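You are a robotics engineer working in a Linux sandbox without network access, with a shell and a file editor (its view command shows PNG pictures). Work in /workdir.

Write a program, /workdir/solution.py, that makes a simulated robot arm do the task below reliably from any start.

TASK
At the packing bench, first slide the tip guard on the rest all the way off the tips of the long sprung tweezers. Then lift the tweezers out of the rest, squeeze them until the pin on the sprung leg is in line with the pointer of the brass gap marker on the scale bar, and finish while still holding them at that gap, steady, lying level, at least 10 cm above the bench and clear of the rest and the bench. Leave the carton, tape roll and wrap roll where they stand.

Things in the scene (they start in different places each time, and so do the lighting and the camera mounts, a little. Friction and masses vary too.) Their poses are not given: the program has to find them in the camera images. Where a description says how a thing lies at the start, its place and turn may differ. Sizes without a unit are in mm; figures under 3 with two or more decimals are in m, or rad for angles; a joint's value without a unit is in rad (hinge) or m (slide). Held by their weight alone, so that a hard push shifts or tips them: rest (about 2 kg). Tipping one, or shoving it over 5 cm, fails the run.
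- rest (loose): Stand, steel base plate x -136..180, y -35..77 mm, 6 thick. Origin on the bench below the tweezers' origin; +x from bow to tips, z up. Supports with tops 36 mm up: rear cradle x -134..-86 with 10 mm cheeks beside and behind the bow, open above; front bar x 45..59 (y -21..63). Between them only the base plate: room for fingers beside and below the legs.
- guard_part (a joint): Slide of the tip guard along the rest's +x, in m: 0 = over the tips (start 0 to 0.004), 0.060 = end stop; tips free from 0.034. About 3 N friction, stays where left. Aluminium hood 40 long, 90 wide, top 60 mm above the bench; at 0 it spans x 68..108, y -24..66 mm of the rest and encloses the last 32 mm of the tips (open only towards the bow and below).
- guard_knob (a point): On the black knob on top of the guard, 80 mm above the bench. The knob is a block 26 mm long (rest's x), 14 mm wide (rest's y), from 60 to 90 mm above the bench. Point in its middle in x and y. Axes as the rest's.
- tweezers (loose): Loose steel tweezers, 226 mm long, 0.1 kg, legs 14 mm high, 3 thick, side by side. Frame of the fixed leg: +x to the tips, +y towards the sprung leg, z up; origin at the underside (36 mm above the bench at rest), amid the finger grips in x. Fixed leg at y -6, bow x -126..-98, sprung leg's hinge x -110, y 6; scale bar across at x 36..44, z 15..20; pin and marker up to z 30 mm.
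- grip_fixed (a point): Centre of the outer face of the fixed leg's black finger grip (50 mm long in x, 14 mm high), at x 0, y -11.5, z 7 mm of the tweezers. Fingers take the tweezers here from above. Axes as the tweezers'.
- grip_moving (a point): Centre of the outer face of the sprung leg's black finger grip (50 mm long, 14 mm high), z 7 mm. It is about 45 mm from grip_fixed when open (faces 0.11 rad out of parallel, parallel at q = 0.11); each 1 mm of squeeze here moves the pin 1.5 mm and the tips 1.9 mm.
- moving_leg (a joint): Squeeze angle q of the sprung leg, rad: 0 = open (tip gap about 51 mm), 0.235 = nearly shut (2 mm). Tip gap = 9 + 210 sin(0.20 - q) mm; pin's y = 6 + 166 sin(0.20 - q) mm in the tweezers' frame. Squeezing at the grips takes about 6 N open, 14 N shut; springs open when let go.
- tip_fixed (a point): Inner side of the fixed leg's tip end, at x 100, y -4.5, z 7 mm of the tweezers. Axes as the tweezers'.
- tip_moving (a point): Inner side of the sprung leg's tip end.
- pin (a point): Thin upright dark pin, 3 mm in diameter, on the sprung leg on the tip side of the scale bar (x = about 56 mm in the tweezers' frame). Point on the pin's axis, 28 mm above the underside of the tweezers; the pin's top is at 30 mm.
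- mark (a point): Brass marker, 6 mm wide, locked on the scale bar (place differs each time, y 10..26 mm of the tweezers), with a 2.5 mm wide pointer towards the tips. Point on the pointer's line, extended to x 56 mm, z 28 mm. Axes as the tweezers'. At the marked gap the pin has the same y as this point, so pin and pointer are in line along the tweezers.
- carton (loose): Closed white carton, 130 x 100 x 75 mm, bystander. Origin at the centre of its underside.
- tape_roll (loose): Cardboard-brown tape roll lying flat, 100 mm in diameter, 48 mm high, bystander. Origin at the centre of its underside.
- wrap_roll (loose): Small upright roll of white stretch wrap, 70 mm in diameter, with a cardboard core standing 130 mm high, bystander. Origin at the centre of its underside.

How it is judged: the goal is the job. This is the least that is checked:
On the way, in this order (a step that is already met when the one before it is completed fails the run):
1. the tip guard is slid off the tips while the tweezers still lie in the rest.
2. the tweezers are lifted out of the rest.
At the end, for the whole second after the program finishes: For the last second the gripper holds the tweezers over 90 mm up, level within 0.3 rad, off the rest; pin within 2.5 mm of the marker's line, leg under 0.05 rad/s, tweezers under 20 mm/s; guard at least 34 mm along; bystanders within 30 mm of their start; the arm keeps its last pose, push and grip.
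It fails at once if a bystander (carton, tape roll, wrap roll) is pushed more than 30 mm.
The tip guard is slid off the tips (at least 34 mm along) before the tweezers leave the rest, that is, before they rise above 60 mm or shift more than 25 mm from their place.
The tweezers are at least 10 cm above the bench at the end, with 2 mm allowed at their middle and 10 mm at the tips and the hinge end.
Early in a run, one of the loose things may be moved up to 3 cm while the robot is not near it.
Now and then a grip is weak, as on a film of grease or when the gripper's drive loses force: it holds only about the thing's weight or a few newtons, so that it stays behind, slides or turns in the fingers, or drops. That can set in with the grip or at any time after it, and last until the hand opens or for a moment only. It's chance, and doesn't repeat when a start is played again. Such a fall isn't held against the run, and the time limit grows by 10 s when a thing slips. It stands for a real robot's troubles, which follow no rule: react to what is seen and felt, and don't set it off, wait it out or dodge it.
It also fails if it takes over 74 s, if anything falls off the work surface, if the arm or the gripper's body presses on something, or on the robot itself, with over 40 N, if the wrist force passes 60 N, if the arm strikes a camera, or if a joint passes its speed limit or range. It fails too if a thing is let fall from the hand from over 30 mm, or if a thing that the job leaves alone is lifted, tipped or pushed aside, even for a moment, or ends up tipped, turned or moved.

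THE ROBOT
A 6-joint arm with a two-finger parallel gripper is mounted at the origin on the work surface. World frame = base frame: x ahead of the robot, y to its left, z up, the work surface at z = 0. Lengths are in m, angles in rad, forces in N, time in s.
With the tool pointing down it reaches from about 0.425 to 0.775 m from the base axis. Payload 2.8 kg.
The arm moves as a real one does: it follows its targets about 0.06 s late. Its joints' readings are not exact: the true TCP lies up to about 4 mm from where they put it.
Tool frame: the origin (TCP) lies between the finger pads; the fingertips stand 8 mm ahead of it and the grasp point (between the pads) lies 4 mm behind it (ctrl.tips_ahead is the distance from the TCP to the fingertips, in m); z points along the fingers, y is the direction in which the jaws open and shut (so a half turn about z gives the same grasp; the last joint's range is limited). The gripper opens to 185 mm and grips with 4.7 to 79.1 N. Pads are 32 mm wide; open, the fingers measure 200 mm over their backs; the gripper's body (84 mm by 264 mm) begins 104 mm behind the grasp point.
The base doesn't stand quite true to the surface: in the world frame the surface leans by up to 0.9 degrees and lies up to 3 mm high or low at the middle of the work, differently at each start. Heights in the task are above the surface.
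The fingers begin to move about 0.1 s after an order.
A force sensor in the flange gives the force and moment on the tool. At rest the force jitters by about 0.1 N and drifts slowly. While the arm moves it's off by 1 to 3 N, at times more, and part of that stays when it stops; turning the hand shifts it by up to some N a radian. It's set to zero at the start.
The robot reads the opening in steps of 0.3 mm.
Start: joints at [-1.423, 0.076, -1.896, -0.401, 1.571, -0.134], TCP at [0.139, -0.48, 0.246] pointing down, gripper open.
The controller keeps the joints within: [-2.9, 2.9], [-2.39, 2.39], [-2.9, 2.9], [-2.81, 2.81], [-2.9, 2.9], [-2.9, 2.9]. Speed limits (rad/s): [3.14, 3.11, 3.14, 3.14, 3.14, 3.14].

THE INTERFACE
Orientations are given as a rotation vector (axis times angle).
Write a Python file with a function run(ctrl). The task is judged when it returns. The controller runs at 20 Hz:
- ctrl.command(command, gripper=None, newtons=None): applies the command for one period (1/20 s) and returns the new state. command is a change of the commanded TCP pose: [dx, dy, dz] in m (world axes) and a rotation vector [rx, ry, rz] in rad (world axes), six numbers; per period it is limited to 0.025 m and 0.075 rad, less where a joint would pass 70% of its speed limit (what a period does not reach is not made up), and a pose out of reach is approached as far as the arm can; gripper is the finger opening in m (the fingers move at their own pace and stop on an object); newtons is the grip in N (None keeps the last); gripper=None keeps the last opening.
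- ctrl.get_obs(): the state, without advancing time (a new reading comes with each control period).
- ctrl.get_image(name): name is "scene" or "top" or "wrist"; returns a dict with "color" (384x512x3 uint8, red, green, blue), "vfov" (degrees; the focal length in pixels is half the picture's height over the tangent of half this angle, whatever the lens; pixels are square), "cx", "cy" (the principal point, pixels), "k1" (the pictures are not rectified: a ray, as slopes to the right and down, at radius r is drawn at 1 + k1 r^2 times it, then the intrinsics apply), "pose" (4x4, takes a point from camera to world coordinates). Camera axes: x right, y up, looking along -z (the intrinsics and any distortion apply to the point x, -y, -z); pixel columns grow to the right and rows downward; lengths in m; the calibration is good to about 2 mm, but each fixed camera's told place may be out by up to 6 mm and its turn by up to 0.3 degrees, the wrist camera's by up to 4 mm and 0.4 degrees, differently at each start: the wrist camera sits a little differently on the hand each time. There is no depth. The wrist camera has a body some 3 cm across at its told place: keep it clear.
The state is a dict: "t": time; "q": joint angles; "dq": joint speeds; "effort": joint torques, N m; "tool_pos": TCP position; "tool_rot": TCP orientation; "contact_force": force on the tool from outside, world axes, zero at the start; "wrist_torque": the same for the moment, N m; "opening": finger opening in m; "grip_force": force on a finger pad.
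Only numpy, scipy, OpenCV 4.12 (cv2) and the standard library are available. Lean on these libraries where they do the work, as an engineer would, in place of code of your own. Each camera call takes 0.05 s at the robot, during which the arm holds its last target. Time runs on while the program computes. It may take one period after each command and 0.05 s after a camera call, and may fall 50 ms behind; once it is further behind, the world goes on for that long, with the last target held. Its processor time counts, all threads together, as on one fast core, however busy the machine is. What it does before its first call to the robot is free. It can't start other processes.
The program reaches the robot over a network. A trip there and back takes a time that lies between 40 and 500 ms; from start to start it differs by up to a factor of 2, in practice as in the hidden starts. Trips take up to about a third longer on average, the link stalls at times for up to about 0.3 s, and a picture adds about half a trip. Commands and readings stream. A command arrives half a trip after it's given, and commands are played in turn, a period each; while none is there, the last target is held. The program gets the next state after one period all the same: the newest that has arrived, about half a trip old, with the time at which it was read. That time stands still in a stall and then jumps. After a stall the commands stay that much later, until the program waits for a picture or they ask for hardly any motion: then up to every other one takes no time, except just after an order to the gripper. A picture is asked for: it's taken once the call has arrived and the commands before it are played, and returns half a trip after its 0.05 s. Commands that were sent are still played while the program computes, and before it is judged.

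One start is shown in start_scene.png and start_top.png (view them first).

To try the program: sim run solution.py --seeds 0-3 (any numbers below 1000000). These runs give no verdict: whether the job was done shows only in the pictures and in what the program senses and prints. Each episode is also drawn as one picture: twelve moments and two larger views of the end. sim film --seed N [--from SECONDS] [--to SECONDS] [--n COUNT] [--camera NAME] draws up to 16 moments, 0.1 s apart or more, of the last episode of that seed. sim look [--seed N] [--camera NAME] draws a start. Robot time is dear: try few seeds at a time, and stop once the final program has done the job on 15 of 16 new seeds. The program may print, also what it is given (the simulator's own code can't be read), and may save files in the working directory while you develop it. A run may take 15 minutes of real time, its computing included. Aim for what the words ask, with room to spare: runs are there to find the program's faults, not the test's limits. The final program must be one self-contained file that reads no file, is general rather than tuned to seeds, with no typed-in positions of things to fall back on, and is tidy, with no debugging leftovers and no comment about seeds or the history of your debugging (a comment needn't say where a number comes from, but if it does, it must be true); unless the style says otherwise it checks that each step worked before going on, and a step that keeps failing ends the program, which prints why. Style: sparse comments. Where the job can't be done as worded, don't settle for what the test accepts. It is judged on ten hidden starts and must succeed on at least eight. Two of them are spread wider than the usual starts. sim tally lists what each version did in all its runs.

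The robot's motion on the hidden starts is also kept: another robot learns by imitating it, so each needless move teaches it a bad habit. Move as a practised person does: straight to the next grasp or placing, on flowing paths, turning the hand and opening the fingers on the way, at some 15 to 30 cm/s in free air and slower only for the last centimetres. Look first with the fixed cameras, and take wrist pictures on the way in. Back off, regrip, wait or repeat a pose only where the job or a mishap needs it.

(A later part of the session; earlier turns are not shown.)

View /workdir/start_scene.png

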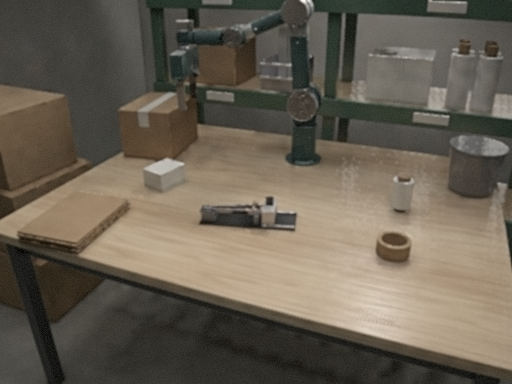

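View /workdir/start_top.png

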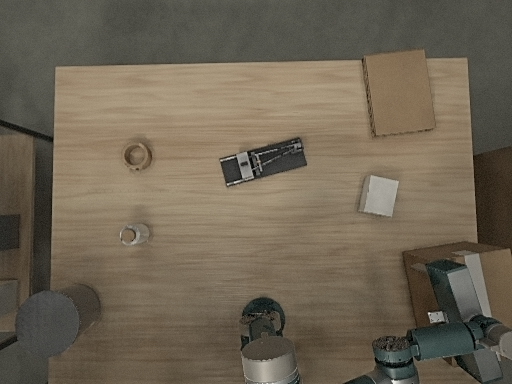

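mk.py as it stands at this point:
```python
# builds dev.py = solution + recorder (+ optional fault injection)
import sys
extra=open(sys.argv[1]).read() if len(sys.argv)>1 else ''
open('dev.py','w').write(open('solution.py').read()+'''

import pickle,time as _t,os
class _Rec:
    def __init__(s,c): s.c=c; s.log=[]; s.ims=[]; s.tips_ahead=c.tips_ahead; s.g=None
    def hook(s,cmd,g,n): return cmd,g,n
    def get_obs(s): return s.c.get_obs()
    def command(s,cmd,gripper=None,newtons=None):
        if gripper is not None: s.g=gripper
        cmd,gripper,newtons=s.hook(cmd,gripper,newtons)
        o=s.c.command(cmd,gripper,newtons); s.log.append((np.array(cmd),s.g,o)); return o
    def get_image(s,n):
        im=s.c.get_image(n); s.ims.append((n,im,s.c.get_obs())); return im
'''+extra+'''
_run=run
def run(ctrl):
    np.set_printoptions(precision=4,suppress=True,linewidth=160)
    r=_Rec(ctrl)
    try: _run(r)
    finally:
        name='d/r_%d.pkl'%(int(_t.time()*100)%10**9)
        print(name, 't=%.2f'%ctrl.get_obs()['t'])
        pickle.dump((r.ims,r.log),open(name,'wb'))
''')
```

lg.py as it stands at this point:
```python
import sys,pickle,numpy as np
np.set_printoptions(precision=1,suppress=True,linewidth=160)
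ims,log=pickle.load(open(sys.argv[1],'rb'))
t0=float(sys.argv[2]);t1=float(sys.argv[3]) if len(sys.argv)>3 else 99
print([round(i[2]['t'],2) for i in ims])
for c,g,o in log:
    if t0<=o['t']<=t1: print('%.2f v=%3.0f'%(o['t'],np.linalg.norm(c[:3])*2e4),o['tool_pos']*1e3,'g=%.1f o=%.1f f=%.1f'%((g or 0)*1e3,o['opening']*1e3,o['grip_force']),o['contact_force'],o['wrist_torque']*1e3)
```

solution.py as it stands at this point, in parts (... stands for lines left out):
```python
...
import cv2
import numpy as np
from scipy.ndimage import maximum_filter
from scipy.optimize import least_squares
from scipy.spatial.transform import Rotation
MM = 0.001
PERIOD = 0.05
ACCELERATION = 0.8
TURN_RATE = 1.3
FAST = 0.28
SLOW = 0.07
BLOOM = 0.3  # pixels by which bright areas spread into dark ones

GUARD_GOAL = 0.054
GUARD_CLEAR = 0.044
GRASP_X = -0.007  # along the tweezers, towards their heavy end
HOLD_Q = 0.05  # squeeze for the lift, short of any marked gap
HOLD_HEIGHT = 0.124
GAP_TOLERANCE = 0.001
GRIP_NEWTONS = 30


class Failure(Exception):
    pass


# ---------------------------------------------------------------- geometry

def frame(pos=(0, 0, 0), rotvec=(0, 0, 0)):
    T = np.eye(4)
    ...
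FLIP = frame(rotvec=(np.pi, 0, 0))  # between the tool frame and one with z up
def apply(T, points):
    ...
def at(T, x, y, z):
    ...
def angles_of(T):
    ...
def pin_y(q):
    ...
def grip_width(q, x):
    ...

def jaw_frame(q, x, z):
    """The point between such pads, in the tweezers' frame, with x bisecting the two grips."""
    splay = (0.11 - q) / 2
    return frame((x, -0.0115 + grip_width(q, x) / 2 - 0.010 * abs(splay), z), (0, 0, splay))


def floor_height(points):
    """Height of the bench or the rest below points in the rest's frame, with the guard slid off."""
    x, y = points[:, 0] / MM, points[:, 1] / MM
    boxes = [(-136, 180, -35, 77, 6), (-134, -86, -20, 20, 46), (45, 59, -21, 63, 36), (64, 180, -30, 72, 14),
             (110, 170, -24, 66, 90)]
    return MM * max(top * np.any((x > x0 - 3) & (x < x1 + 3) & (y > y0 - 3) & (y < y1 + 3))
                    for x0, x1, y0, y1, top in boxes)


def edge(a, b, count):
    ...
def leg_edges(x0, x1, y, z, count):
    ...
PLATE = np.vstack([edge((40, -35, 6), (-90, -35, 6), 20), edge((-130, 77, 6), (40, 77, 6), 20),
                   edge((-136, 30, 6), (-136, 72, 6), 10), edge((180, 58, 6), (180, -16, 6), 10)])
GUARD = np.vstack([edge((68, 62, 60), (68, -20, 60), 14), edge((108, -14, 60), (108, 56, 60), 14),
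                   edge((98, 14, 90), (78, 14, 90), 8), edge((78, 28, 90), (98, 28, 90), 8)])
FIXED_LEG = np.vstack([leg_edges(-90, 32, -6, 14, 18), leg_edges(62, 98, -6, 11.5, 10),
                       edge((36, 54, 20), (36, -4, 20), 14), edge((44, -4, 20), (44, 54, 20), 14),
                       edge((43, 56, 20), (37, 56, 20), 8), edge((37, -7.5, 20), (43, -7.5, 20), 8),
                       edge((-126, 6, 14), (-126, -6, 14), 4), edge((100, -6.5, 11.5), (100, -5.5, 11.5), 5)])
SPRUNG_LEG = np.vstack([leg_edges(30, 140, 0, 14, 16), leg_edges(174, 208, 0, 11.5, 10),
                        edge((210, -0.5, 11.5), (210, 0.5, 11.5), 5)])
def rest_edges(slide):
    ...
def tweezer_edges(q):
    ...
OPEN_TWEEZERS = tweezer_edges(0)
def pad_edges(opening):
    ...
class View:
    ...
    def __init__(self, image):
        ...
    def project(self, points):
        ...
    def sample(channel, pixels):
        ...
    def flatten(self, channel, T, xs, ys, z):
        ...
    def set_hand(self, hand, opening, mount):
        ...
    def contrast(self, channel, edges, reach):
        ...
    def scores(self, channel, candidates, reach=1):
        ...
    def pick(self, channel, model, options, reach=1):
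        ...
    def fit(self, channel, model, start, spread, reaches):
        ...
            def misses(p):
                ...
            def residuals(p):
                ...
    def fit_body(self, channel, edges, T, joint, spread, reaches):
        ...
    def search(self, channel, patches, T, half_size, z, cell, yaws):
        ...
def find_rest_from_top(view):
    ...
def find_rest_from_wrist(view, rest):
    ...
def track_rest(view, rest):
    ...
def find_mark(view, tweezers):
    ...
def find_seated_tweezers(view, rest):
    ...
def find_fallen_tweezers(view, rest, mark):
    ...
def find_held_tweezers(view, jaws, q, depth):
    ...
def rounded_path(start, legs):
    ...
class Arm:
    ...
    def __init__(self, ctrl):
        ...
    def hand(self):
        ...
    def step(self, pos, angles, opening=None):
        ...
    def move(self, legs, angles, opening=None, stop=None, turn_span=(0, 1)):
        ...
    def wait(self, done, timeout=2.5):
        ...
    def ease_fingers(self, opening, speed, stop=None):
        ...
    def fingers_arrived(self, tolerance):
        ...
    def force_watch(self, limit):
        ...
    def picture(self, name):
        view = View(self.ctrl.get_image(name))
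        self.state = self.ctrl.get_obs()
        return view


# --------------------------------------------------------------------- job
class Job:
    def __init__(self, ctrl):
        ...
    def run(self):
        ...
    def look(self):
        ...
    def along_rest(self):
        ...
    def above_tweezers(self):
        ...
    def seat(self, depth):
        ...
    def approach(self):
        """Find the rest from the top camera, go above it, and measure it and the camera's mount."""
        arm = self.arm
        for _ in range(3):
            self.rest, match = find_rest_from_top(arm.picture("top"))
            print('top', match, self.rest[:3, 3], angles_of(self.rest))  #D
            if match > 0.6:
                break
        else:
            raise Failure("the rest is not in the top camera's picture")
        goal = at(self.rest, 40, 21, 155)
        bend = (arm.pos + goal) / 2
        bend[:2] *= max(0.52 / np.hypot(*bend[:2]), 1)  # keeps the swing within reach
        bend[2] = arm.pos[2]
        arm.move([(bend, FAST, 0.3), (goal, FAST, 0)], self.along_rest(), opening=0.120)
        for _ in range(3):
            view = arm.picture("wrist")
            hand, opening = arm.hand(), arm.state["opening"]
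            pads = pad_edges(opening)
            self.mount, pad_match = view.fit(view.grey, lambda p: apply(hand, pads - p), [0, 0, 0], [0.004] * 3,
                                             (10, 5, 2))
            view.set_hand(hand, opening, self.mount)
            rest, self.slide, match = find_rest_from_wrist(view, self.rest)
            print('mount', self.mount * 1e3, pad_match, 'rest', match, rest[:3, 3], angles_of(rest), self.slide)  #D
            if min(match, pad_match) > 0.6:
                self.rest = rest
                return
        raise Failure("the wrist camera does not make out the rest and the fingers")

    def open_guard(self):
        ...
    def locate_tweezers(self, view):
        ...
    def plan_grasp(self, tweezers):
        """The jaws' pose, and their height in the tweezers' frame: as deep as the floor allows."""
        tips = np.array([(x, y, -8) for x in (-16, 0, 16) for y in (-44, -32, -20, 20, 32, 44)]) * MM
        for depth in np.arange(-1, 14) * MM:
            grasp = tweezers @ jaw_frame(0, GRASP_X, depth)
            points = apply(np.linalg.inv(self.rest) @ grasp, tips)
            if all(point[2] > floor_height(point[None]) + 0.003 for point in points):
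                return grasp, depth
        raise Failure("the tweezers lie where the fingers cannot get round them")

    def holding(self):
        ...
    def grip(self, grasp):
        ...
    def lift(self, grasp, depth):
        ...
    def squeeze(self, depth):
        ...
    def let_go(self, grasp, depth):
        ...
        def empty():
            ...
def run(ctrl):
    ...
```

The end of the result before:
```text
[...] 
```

```bash
cd /workdir; python3 - <<'E'
s=open('solution.py').read()
def rep(a,b):
    global s
    assert s.count(a)==1,a
    s=s.replace(a,b)
rep('''        self.state = self.ctrl.get_obs()
        return view
''','''        self.state = self.ctrl.get_obs()
        if not self.wait(lambda: np.linalg.norm(self.state["tool_pos"] - self.pos) < 0.003, 0.6):
            self.pos = np.array(self.state["tool_pos"])
        return view
''')
rep('''            if match > 0.6:
                break''','''            if match > 0.3:
                break''')
rep("if min(match, pad_match) > 0.6:","if min(match, pad_match) > 0.5:")
rep('''            points = apply(np.linalg.inv(self.rest) @ grasp, tips)
''','''            grasp[:3, :3] = Rotation.from_euler("ZYX", angles_of(grasp).clip(-MAX_TURN, MAX_TURN)).as_matrix()
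            points = apply(np.linalg.inv(self.rest) @ grasp, tips)
''')
rep("GRIP_NEWTONS = 30\n","GRIP_NEWTONS = 30\nMAX_TURN = np.array([np.inf, 0.3, 0.3])  # heading, pitch, roll: keeps the gripper's body off the bench\n")
rep('''def floor_height(points):
    """Height of the bench or the rest below points in the rest's frame, with the guard slid off."""
    x, y = points[:, 0] / MM, points[:, 1] / MM
''','''def floor_height(point):
    """Height of the bench or the rest below a point in the rest's frame, with the guard slid off."""
    x, y = point[:2] / MM
''')
rep('''    return MM * max(top * np.any((x > x0 - 3) & (x < x1 + 3) & (y > y0 - 3) & (y < y1 + 3))
                    for x0, x1, y0, y1, top in boxes)''','''    return MM * max(top * (x0 - 3 < x < x1 + 3 and y0 - 3 < y < y1 + 3) for x0, x1, y0, y1, top in boxes)''')
rep("floor_height(point[None])","floor_height(point)")
open('solution.py','w').write(s)
E
cat >> inj.py <<'E'
if len(_mode)>4:   # force one put-back as well
    _sq=Job.squeeze; _n=[0]
    def _squeeze(self,d):
        r=_sq(self,d); _n[0]+=1
        return r or ('forced' if _n[0]<=_mode[4] else None)
    Job.squeeze=_squeeze
E
echo '[[80,5,0.056,12],[45,5,0.052,0],[999,3,0.050,4,2]]' > plan.json; python3 mk.py inj.py; for s in 6 7 9; do sim run dev.py --seeds $s; done
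```

```text
seed 6: ran (17.26 s)
  peaks (forces smoothed over 0.04 s; joint_speed as a share of its limit): {'wrist_N': 4.63, 'joint_speed': 0.25}
  printed:
    top 0.9107142857142857 [ 0.5254 -0.047   0.0002] [ 1.3405 -0.     -0.    ]
    mount [ 1.2828 -1.4495  2.8742] 1.0 rest 1.0 [ 0.5262 -0.0439  0.0004] [1.3475 0.0011 0.0031] 0.003531996942484778
    rest 1.0 [ 0.5259 -0.0431  0.0002] [1.3477 0.0011 0.0035] 0.05361769059421554
    tw 0.9473684210526315 [ 2.1029  0.3746 35.7702] [0.0031 0.0021 0.0008] 0.01182566658215736
    injected [80, 5, 0.056, 12]
    Taking the tweezers again: the grip gave way in the squeeze
    tw 0.9473684210526315 [ 4.1568 -4.193  36.6178] [-0.0479  0.0009  0.0001] 0.011788473004380483
    held 0.89 [-1.1754  0.1559  1.1923] [-0.0218  0.0204 -0.    ] [ 0.1614  0.1649  0.0124  0.0116  0.0118  0.0279  0.0276  0.0279 13.6041]
    Holding the tweezers with the pin 0.7 mm from the pointer's line.
    d/r_921447884.pkl t=15.89
seed 6 drawn, picture: /workdir/pics/film_12_6.png
1 run
seed 7: ran (16.43 s, 0.23 s of it while the program computed)
  peaks (forces smoothed over 0.04 s; joint_speed as a share of its limit): {'wrist_N': 4.49, 'joint_speed': 0.24}
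  printed:
    top 0.9791666666666666 [0.5466 0.1613 0.0002] [ 1.5797 -0.     -0.    ]
    mount [1.3644 0.8742 1.4465] 1.0 rest 0.7777777777777778 [0.5489 0.1644 0.0006] [ 1.5874  0.0018 -0.0058] 0.0028657265668261254
    rest 1.0 [0.5483 0.1659 0.0007] [ 1.5883  0.0017 -0.0063] 0.05329774541204385
    tw 0.9354838709677419 [-2.6287  0.5231 35.9419] [-0.0043  0.0002  0.0012] 0.017904506303454935
    Taking the tweezers again: the grip gave way in the lift
    injected [45, 5, 0.052, 0]
    tw 0.9193548387096774 [-0.1817 -4.6574 36.6429] [-0.0501 -0.0038  0.0006] 0.018091424275944023
    held 0.71 [-0.679  -0.4302 -0.1201] [-0.0274  0.0053  0.0008] [ 0.1279  0.1282  0.018   0.0176  0.0179  0.0313  0.031   0.031  10.9062]
    Holding the tweezers with the pin 0.2 mm from the pointer's line.
    d/r_921449800.pkl t=15.08
seed 7 drawn, picture: /workdir/pics/film_13_7.png
1 run
seed 9: ran (23.96 s)
  peaks (forces smoothed over 0.04 s; joint_speed as a share of its limit): {'wrist_N': 4.98, 'joint_speed': 0.29}
  printed:
    top 1.0 [ 0.6303 -0.0512  0.0001] [ 2.2266 -0.      0.    ]
    mount [ 0.3145 -1.858   0.6452] 1.0 rest 1.0 [ 0.6237 -0.0495 -0.0042] [2.2465 0.0003 0.0054] 0.000554982747933349
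    rest 1.0 [ 0.6232 -0.0495 -0.004 ] [2.2448 0.0004 0.0059] 0.05449497397932479
    tw 0.9210526315789473 [ 0.8734  0.7543 36.9648] [ 0.0027 -0.001  -0.0002] 0.016694053749027115
    held 0.76 [-1.1124 -0.1532 -0.4372] [-0.0207 -0.0034 -0.    ] [ 0.1359  0.1355  0.0166  0.0166  0.0167  0.0307  0.0303  0.0303 11.0583]
    Holding the tweezers with the pin 0.0 mm from the pointer's line.
    Taking the tweezers again: forced
    tw 0.9210526315789473 [ 0.2732 -0.065  36.3336] [-0.0044  0.0025  0.0008] 0.01682379688828817
    held 0.76 [-1.1406 -0.2639  0.2725] [-0.0204 -0.0009 -0.0002] [ 0.1353  0.1357  0.0167  0.0167  0.0167  0.0307  0.0303  0.0303 11.0735]
    Holding the tweezers with the pin 0.1 mm from the pointer's line.
    Taking the tweezers again: forced
    tw 0.9210526315789473 [ 0.0487 -1.0384 36.8133] [-0.0118  0.0014  0.0003] 0.01684867826705234
    held 0.82 [-0.897  -0.2169 -1.0196] [-0.0191 -0.0092 -0.0022] [ 0.1368  0.1356  0.0165  0.0167  0.0167  0.0307  0.0303  0.0302 11.084 ]
    Holding the tweezers with the pin 0.2 mm from the pointer's line.
    d/r_921452679.pkl t=22.61
seed 9 drawn, picture: /workdir/pics/film_14_9.png
1 run
```

```bash
cd /workdir; python3 mk.py; sim run dev.py --seeds 124-131 | grep -v drawn
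```

```text
seed 124: ran (11.28 s)
  peaks (forces smoothed over 0.04 s; joint_speed as a share of its limit): {'wrist_N': 4.77, 'joint_speed': 0.27}
  printed:
    top 1.0 [0.6465 0.0261 0.0002] [ 2.0762 -0.     -0.    ]
    mount [ 2.8524 -0.4305 -1.0068] 1.0 rest 0.6428571428571429 [ 0.6347  0.0323 -0.0064] [2.103  0.0007 0.0014] 0.0004415995848746734
    rest 0.6666666666666666 [ 0.634   0.0326 -0.0061] [2.102  0.0009 0.002 ] 0.05474758463779849
    tw 0.9210526315789473 [-1.3926  1.4139 36.8039] [-0.0009 -0.002  -0.0005] 0.014835175590478396
    held 0.50 [-0.4577 -0.0258 -1.2827] [-0.0206  0.0295 -0.001 ] [ 0.1428  0.1468  0.0155  0.0154  0.0148  0.0295  0.0293  0.0296 11.7763]
    Holding the tweezers with the pin 0.4 mm from the pointer's line.
    d/r_921454841.pkl t=9.93
seed 125: ran (11.1 s)
  peaks (forces smoothed over 0.04 s; joint_speed as a share of its limit): {'wrist_N': 4.9, 'joint_speed': 0.22}
  printed:
    top 1.0 [ 0.6402 -0.0355  0.0002] [ 1.5091 -0.     -0.    ]
    mount [ 0.7789 -1.2251  0.9636] 1.0 rest 1.0 [ 0.6455 -0.0321 -0.0027] [ 1.5224  0.0009 -0.0028] 0.0017406549214999908
    rest 1.0 [ 0.6454 -0.0309 -0.0029] [ 1.5219  0.0009 -0.0028] 0.054048645015240315
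    tw 0.9210526315789473 [-2.2372  0.9078 36.5305] [-0.001   0.0018  0.001 ] 0.011628010684703354
    held 0.73 [-0.3638 -0.1637 -1.2634] [-0.0207  0.0002  0.0008] [ 0.161   0.1661  0.0125  0.0116  0.0116  0.0279  0.0275  0.028  13.5322]
    Holding the tweezers with the pin 0.8 mm from the pointer's line.
    d/r_921454799.pkl t=9.75
seed 126: ran (25.83 s, 0.2 s of it while the program computed)
  peaks (forces smoothed over 0.04 s; joint_speed as a share of its limit): {'wrist_N': 26.13, 'joint_speed': 0.4}
  printed:
    top 0.875 [0.4888 0.1732 0.0001] [ 2.501 -0.    -0.   ]
    mount [ 1.327   0.7222 -0.1762] 1.0 rest 0.7454545454545455 [ 0.4864  0.1795 -0.0037] [ 2.5188  0.0014 -0.0005] 0.0024071080825755317
    rest 0.8055555555555556 [ 0.4849  0.1805 -0.0024] [ 2.521   0.0016 -0.0001] 0.052423405526562605
    tw 0.9473684210526315 [-2.7181 -0.74   34.471 ] [ 0.0028  0.0042 -0.0017] 0.012020237519377572
    held 0.45 [-1.4638  0.1617 -0.361 ] [-0.0188 -0.001  -0.0009] [ 0.162   0.1637  0.0123  0.0115  0.012   0.0279  0.0277  0.0279 13.1756]
    Taking the tweezers again: they slid or turned in the fingers
    tw 0.9473684210526315 [-3.2304 -1.3521 34.4482] [-0.0121  0.004  -0.0011] 0.012089528770583209
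    held 0.45 [-1.6636  0.1826 -2.6901] [-0.0223  0.0091 -0.002 ] [ 0.159   0.1637  0.0128  0.0119  0.012   0.0279  0.0277  0.0281 13.4996]
    Taking the tweezers again: they slid or turned in the fingers
    tw 0.9210526315789473 [-7.2083 -4.336  37.7335] [-0.0346  0.0603 -0.0217] 0.011867447545001651
    held 0.50 [-1.4943  0.0384 -2.7038] [-0.0228 -0.0309 -0.0006] [ 0.1598  0.1637  0.0127  0.0115  0.012   0.0279  0.0277  0.0281 13.2927]
    Holding the tweezers with the pin 0.9 mm from the pointer's line.
    d/r_921456390.pkl t=24.47
seed 127: ran (11.12 s)
  peaks (forces smoothed over 0.04 s; joint_speed as a share of its limit): {'wrist_N': 4.74, 'joint_speed': 0.29}
  printed:
    top 0.8571428571428571 [ 0.5777 -0.1585  0.0002] [ 1.9397  0.     -0.    ]
    mount [ 1.5892  1.0064 -1.516 ] 1.0 rest 0.7105263157894737 [ 0.5777 -0.159  -0.    ] [ 1.9492  0.0024 -0.0002] 0.001928277928487623
    rest 0.8611111111111112 [ 0.5765 -0.1557 -0.0004] [ 1.9512  0.0022 -0.0007] 0.05063146133868634
    tw 0.6842105263157895 [-2.9733  0.0466 35.5443] [ 0.0011  0.0004 -0.0005] 0.010703243623057043
    held 0.66 [-2.051   0.1027 -1.6693] [-0.015   0.0416 -0.0024] [ 0.1686  0.1717  0.0112  0.0107  0.0107  0.0273  0.027   0.0273 13.1515]
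    Holding the tweezers with the pin 0.5 mm from the pointer's line.
    d/r_921454853.pkl t=9.77
seed 128: ran (10.86 s)
  peaks (forces smoothed over 0.04 s; joint_speed as a share of its limit): {'wrist_N': 4.96, 'joint_speed': 0.22}
  printed:
    top 0.9821428571428571 [ 0.5663 -0.1007  0.0002] [1.264 0.    0.   ]
    mount [-1.9907 -1.5365  0.1907] 1.0 rest 1.0 [ 0.5679 -0.0983 -0.004 ] [1.27   0.0011 0.0031] 0.0021116247976475004
    rest 1.0 [ 0.5684 -0.0962 -0.0034] [1.2727 0.0013 0.0034] 0.05307181716823113
    tw 0.9210526315789473 [-3.8552  0.3575 35.2212] [-0.0014  0.004  -0.0003] 0.01613505561910146
    held 0.68 [-0.0503 -0.5824 -0.5542] [-0.0281 -0.0164 -0.0012] [ 0.1392  0.1389  0.0161  0.016   0.0161  0.0304  0.03    0.03   11.2558]
    Holding the tweezers with the pin 0.0 mm from the pointer's line.
    d/r_921456040.pkl t=9.51
seed 129: ran (10.93 s)
  peaks (forces smoothed over 0.04 s; joint_speed as a share of its limit): {'wrist_N': 4.71, 'joint_speed': 0.29}
  printed:
    top 1.0 [ 0.4626 -0.2021  0.0002] [1.7218 0.     0.    ]
    mount [ 2.5632  1.2201 -0.5773] 1.0 rest 0.9636363636363636 [ 0.4668 -0.2018 -0.0023] [ 1.7305  0.0019 -0.0051] 0.0038092029283331172
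    rest 0.9473684210526315 [ 0.4665 -0.2003 -0.0024] [ 1.7289  0.002  -0.0053] 0.0525139037737553
    tw 0.8947368421052632 [-0.1022  1.2443 35.7266] [-0.0035  0.0013  0.0001] 0.01404444809352988
    held 0.50 [-0.9088  0.5456  0.6347] [-0.0174  0.002  -0.0005] [ 0.1539  0.1515  0.0136  0.0141  0.014   0.0292  0.0288  0.0286 11.7422]
    Holding the tweezers with the pin 0.4 mm from the pointer's line.
    d/r_921456015.pkl t=9.58
seed 130: ran (11.2 s)
  peaks (forces smoothed over 0.04 s; joint_speed as a share of its limit): {'wrist_N': 5.14, 'joint_speed': 0.27}
  printed:
    top 1.0 [ 0.4466 -0.2289  0.0001] [1.2915 0.     0.    ]
    mount [ 2.5438 -4.2989  0.0411] 1.0 rest 1.0 [ 0.4467 -0.2315 -0.0023] [ 1.3122 -0.001   0.0002] 0.0033738743902958913
    rest 1.0 [ 0.4462 -0.2305 -0.0024] [ 1.3134 -0.0011  0.0001] 0.05423158545761875
    tw 0.9473684210526315 [ 0.6319  0.1181 36.9635] [-0.0014 -0.0004  0.0011] 0.009822472458981591
    held 0.85 [-0.6472  0.4802 -1.2539] [-0.0226 -0.005  -0.0012] [ 0.1713  0.177   0.0108  0.0099  0.0098  0.0267  0.0265  0.027  14.5638]
    Holding the tweezers with the pin 0.9 mm from the pointer's line.
    d/r_921456066.pkl t=9.82
seed 131: ran (11.26 s)
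  peaks (forces smoothed over 0.04 s; joint_speed as a share of its limit): {'wrist_N': 4.62, 'joint_speed': 0.2}
  printed:
    top 1.0 [0.6287 0.0241 0.0002] [ 1.4661  0.     -0.    ]
    mount [-0.741   1.4341 -0.8889] 1.0 rest 1.0 [ 0.6352  0.0296 -0.0033] [1.4879 0.0015 0.0005] 0.0029375697135597283
    rest 1.0 [ 0.6344  0.0304 -0.003 ] [1.4877 0.0015 0.0007] 0.054543296401300484
    tw 0.9210526315789473 [-2.3035  1.0074 36.1454] [ 0.001   0.0056 -0.0001] 0.02375054009065029
    held 0.71 [-0.6795 -0.2389 -0.4732] [-0.0232 -0.0032  0.0003] [0.0948 0.0929 0.0234 0.0235 0.0238 0.0347 0.0346 0.0344 9.4712]
    Holding the tweezers with the pin 0.2 mm from the pointer's line.
    d/r_921457359.pkl t=9.90
8 run
```

```bash
cd /workdir; python3 - <<'E'
import pickle,cv2,numpy as np
from solution import View
sel=[('d/r_921454841.pkl',(1,3)),('d/r_921456390.pkl',(3,6)),('d/r_921454853.pkl',(2,)),('d/r_921456015.pkl',(3,))]
a=[];b=[]
for f,idx in sel:
    ims,log=pickle.load(open(f,'rb'))
    for i in idx:
        z=lambda x:cv2.resize(x[:330,135:325],None,fx=2,fy=2,interpolation=cv2.INTER_CUBIC)
        a.append(z(ims[i][1]['color'][...,::-1]));b.append(z(np.dstack([(View(ims[i][1]).steel*1.4).clip(0,255).astype(np.uint8)]*3)))
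cv2.imwrite('d/m.png',np.vstack([np.hstack(a),np.hstack(b)]))
E
python3 lg.py d/r_921456390.pkl 16.3 18.6
```

View /workdir/d/m.png

```text
[0.19, 3.91, 6.98, 10.69, 13.7, 17.49, 20.41, 24.47]
16.30 v= 85 [486.  166.2  87.1] g=39.4 o=39.6 f=7.7 [-1.5  1.8 -1.6] [36.1 43.3  1.1]
16.36 v= 50 [486.3 166.   97.3] g=39.4 o=39.6 f=7.7 [-2.3 -0.6 -0.6] [28.5 55.1 11.3]
16.40 v= 20 [486.6 165.9 104.3] g=39.4 o=39.6 f=7.7 [-2.1  0.1 -0.9] [25.6 64.5 -0.7]
16.45 v=  8 [487.2 165.9 111.8] g=39.4 o=39.6 f=7.7 [-0.1  1.3 -0.4] [30.  59.7 -6.6]
16.51 v=  0 [487.9 165.9 118.4] g=38.2 o=39.6 f=7.7 [-1.2  0.4  0.4] [36.8 34.   2.8]
16.56 v=  0 [488.2 165.9 121.5] g=37.1 o=39.6 f=7.7 [-1.5  0.   0.9] [27.8 41.1 -2.1]
16.61 v=  0 [488.1 165.9 122.5] g=35.9 o=39.6 f=7.7 [-0.7  0.7  0.1] [29.3 32.8  2.6]
16.65 v=  0 [487.7 165.9 122.2] g=34.7 o=39.6 f=7.7 [-1.6  0.2 -1.4] [35.5 69.6 -1.9]
16.69 v=  0 [487.4 166.  122. ] g=33.6 o=39.6 f=7.7 [-1.4  0.1 -1.1] [33.2 64.1 -5.2]
16.76 v=  0 [487.3 166.1 122. ] g=32.4 o=39.0 f=8.1 [-1.4  0.4 -0.6] [30.3 46.4  5.8]
16.80 v=  0 [487.3 166.2 122. ] g=31.2 o=38.1 f=8.4 [-1.5  0.5 -1.2] [22.7 63.6  6.5]
16.85 v=  0 [487.5 166.3 122.2] g=30.0 o=36.8 f=8.8 [-1.5  0.5 -0.7] [27.5 59.  12.2]
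16.90 v=  0 [487.8 166.4 122.4] g=28.9 o=35.6 f=9.2 [-1.6  0.3 -0.3] [33.6 33.1  4.9]
16.95 v=  0 [487.9 166.5 122.3] g=27.7 o=34.4 f=9.6 [-1.2  0.2 -0.7] [40.7 42.4  7.4]
17.00 v=  0 [487.9 166.5 122.1] g=27.7 o=33.5 f=10.0 [-1.2  0.3 -0.9] [32.2 46.5  4. ]
17.05 v=  0 [487.9 166.6 121.9] g=27.7 o=32.2 f=10.4 [-1.8  0.2 -0.9] [29.4 38.9  3.7]
17.10 v=  0 [487.9 166.6 121.7] g=27.7 o=31.0 f=10.9 [-1.4  0.3 -1. ] [17.4 52.5  2.2]
17.15 v=  0 [487.9 166.6 121.6] g=27.7 o=29.8 f=11.6 [-1.8  0.5 -0.8] [27.6 45.3  9.3]
17.20 v=  0 [487.9 166.6 121.6] g=27.7 o=28.9 f=12.8 [-1.6  0.1 -1.1] [26.3 39.3  9.8]
17.53 v=  7 [487.9 166.7 121.4] g=27.7 o=27.9 f=13.5 [-1.5  0.6 -0.9] [37.9 39.4  0.9]
17.58 v= 27 [487.9 166.7 121.4] g=27.7 o=27.9 f=13.5 [-1.6  0.5 -0.9] [27.3 44.5 -2.7]
17.63 v= 60 [487.8 166.7 121.4] g=27.7 o=27.9 f=13.5 [-1.3  0.4 -1.4] [33.5 44.9  4.2]
17.68 v= 99 [487.8 166.6 121.3] g=27.7 o=27.9 f=13.5 [-1.4  0.4 -0.8] [36.5 39.2  8.2]
17.73 v=136 [487.7 166.6 121. ] g=27.7 o=27.9 f=13.5 [-0.8  0.2 -0. ] [40.  27.8  3.5]
17.78 v=160 [487.7 166.6 120. ] g=27.7 o=27.9 f=13.5 [-2.5  0.  -1.9] [  7.5 198.6   5.8]
17.83 v=170 [489.7 167.  119.5] g=27.7 o=27.9 f=13.5 [-1.4  0.2  0.9] [37.8 36.3  1.5]
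17.88 v=170 [491.4 167.4 116.9] g=27.7 o=27.9 f=13.5 [-0.2 -0.3  1.9] [ 48.4 -22.7   4.6]
17.94 v=163 [491.8 167.5 110. ] g=27.7 o=27.9 f=13.5 [-2.4 -0.8  0.6] [33.2 29.3  8.7]
17.99 v=142 [491.5 167.4 101.7] g=27.7 o=27.9 f=13.5 [-2.  -0.9 -1.6] [40.8 47.8  6.8]
18.03 v=110 [491.  167.3  94. ] g=27.7 o=27.9 f=13.5 [-2.4 -0.1 -0.8] [34.3 62.1  6.7]
18.09 v= 84 [490.3 167.2  83.1] g=27.7 o=27.9 f=13.5 [-1.7  0.8 -1.4] [39.4 58.9  1.6]
18.14 v= 71 [489.9 167.1  74.2] g=27.7 o=27.9 f=13.5 [-0.9  1.4 -0.1] [43.6 52.6 -0.1]
18.18 v= 70 [489.4 167.   67.4] g=27.7 o=27.9 f=13.5 [-0.6  1.2 -2.3] [27.4 37.   0.6]
18.23 v= 70 [488.9 166.9  60.5] g=27.7 o=27.9 f=13.5 [-0.9  1.6 -2.5] [26.7 56.5  7.4]
18.28 v= 70 [488.7 166.8  55.4] g=27.7 o=27.9 f=13.5 [-0.6  0.6 -1.6] [27.9 62.2  0.4]
18.34 v= 69 [489.  166.9  51.3] g=27.7 o=27.9 f=13.5 [-1.   0.6 -1. ] [26.  63.6  1. ]
18.39 v= 58 [489.5 167.   48.5] g=27.7 o=27.9 f=13.5 [-1.3  0.2 -0.2] [30.3 25.5  5.2]
18.44 v= 37 [489.7 166.8  45.6] g=27.7 o=27.9 f=13.5 [-1.  -0.7  0. ] [21.6 40.8  5.7]
18.49 v= 15 [489.6 166.7  42.3] g=27.7 o=27.9 f=13.5 [-2.  -0.5 -1.2] [20.7 48.   7.2]
18.53 v=  3 [489.3 166.5  39.3] g=27.7 o=27.9 f=13.6 [-1.4  0.7  0. ] [  32.6 -100.7   36.9]
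18.59 v=  0 [488.9 166.3  35.4] g=30.4 o=27.9 f=13.8 [-1.7  0.3 -0. ] [  -1.5 -137.9   29.8]
```

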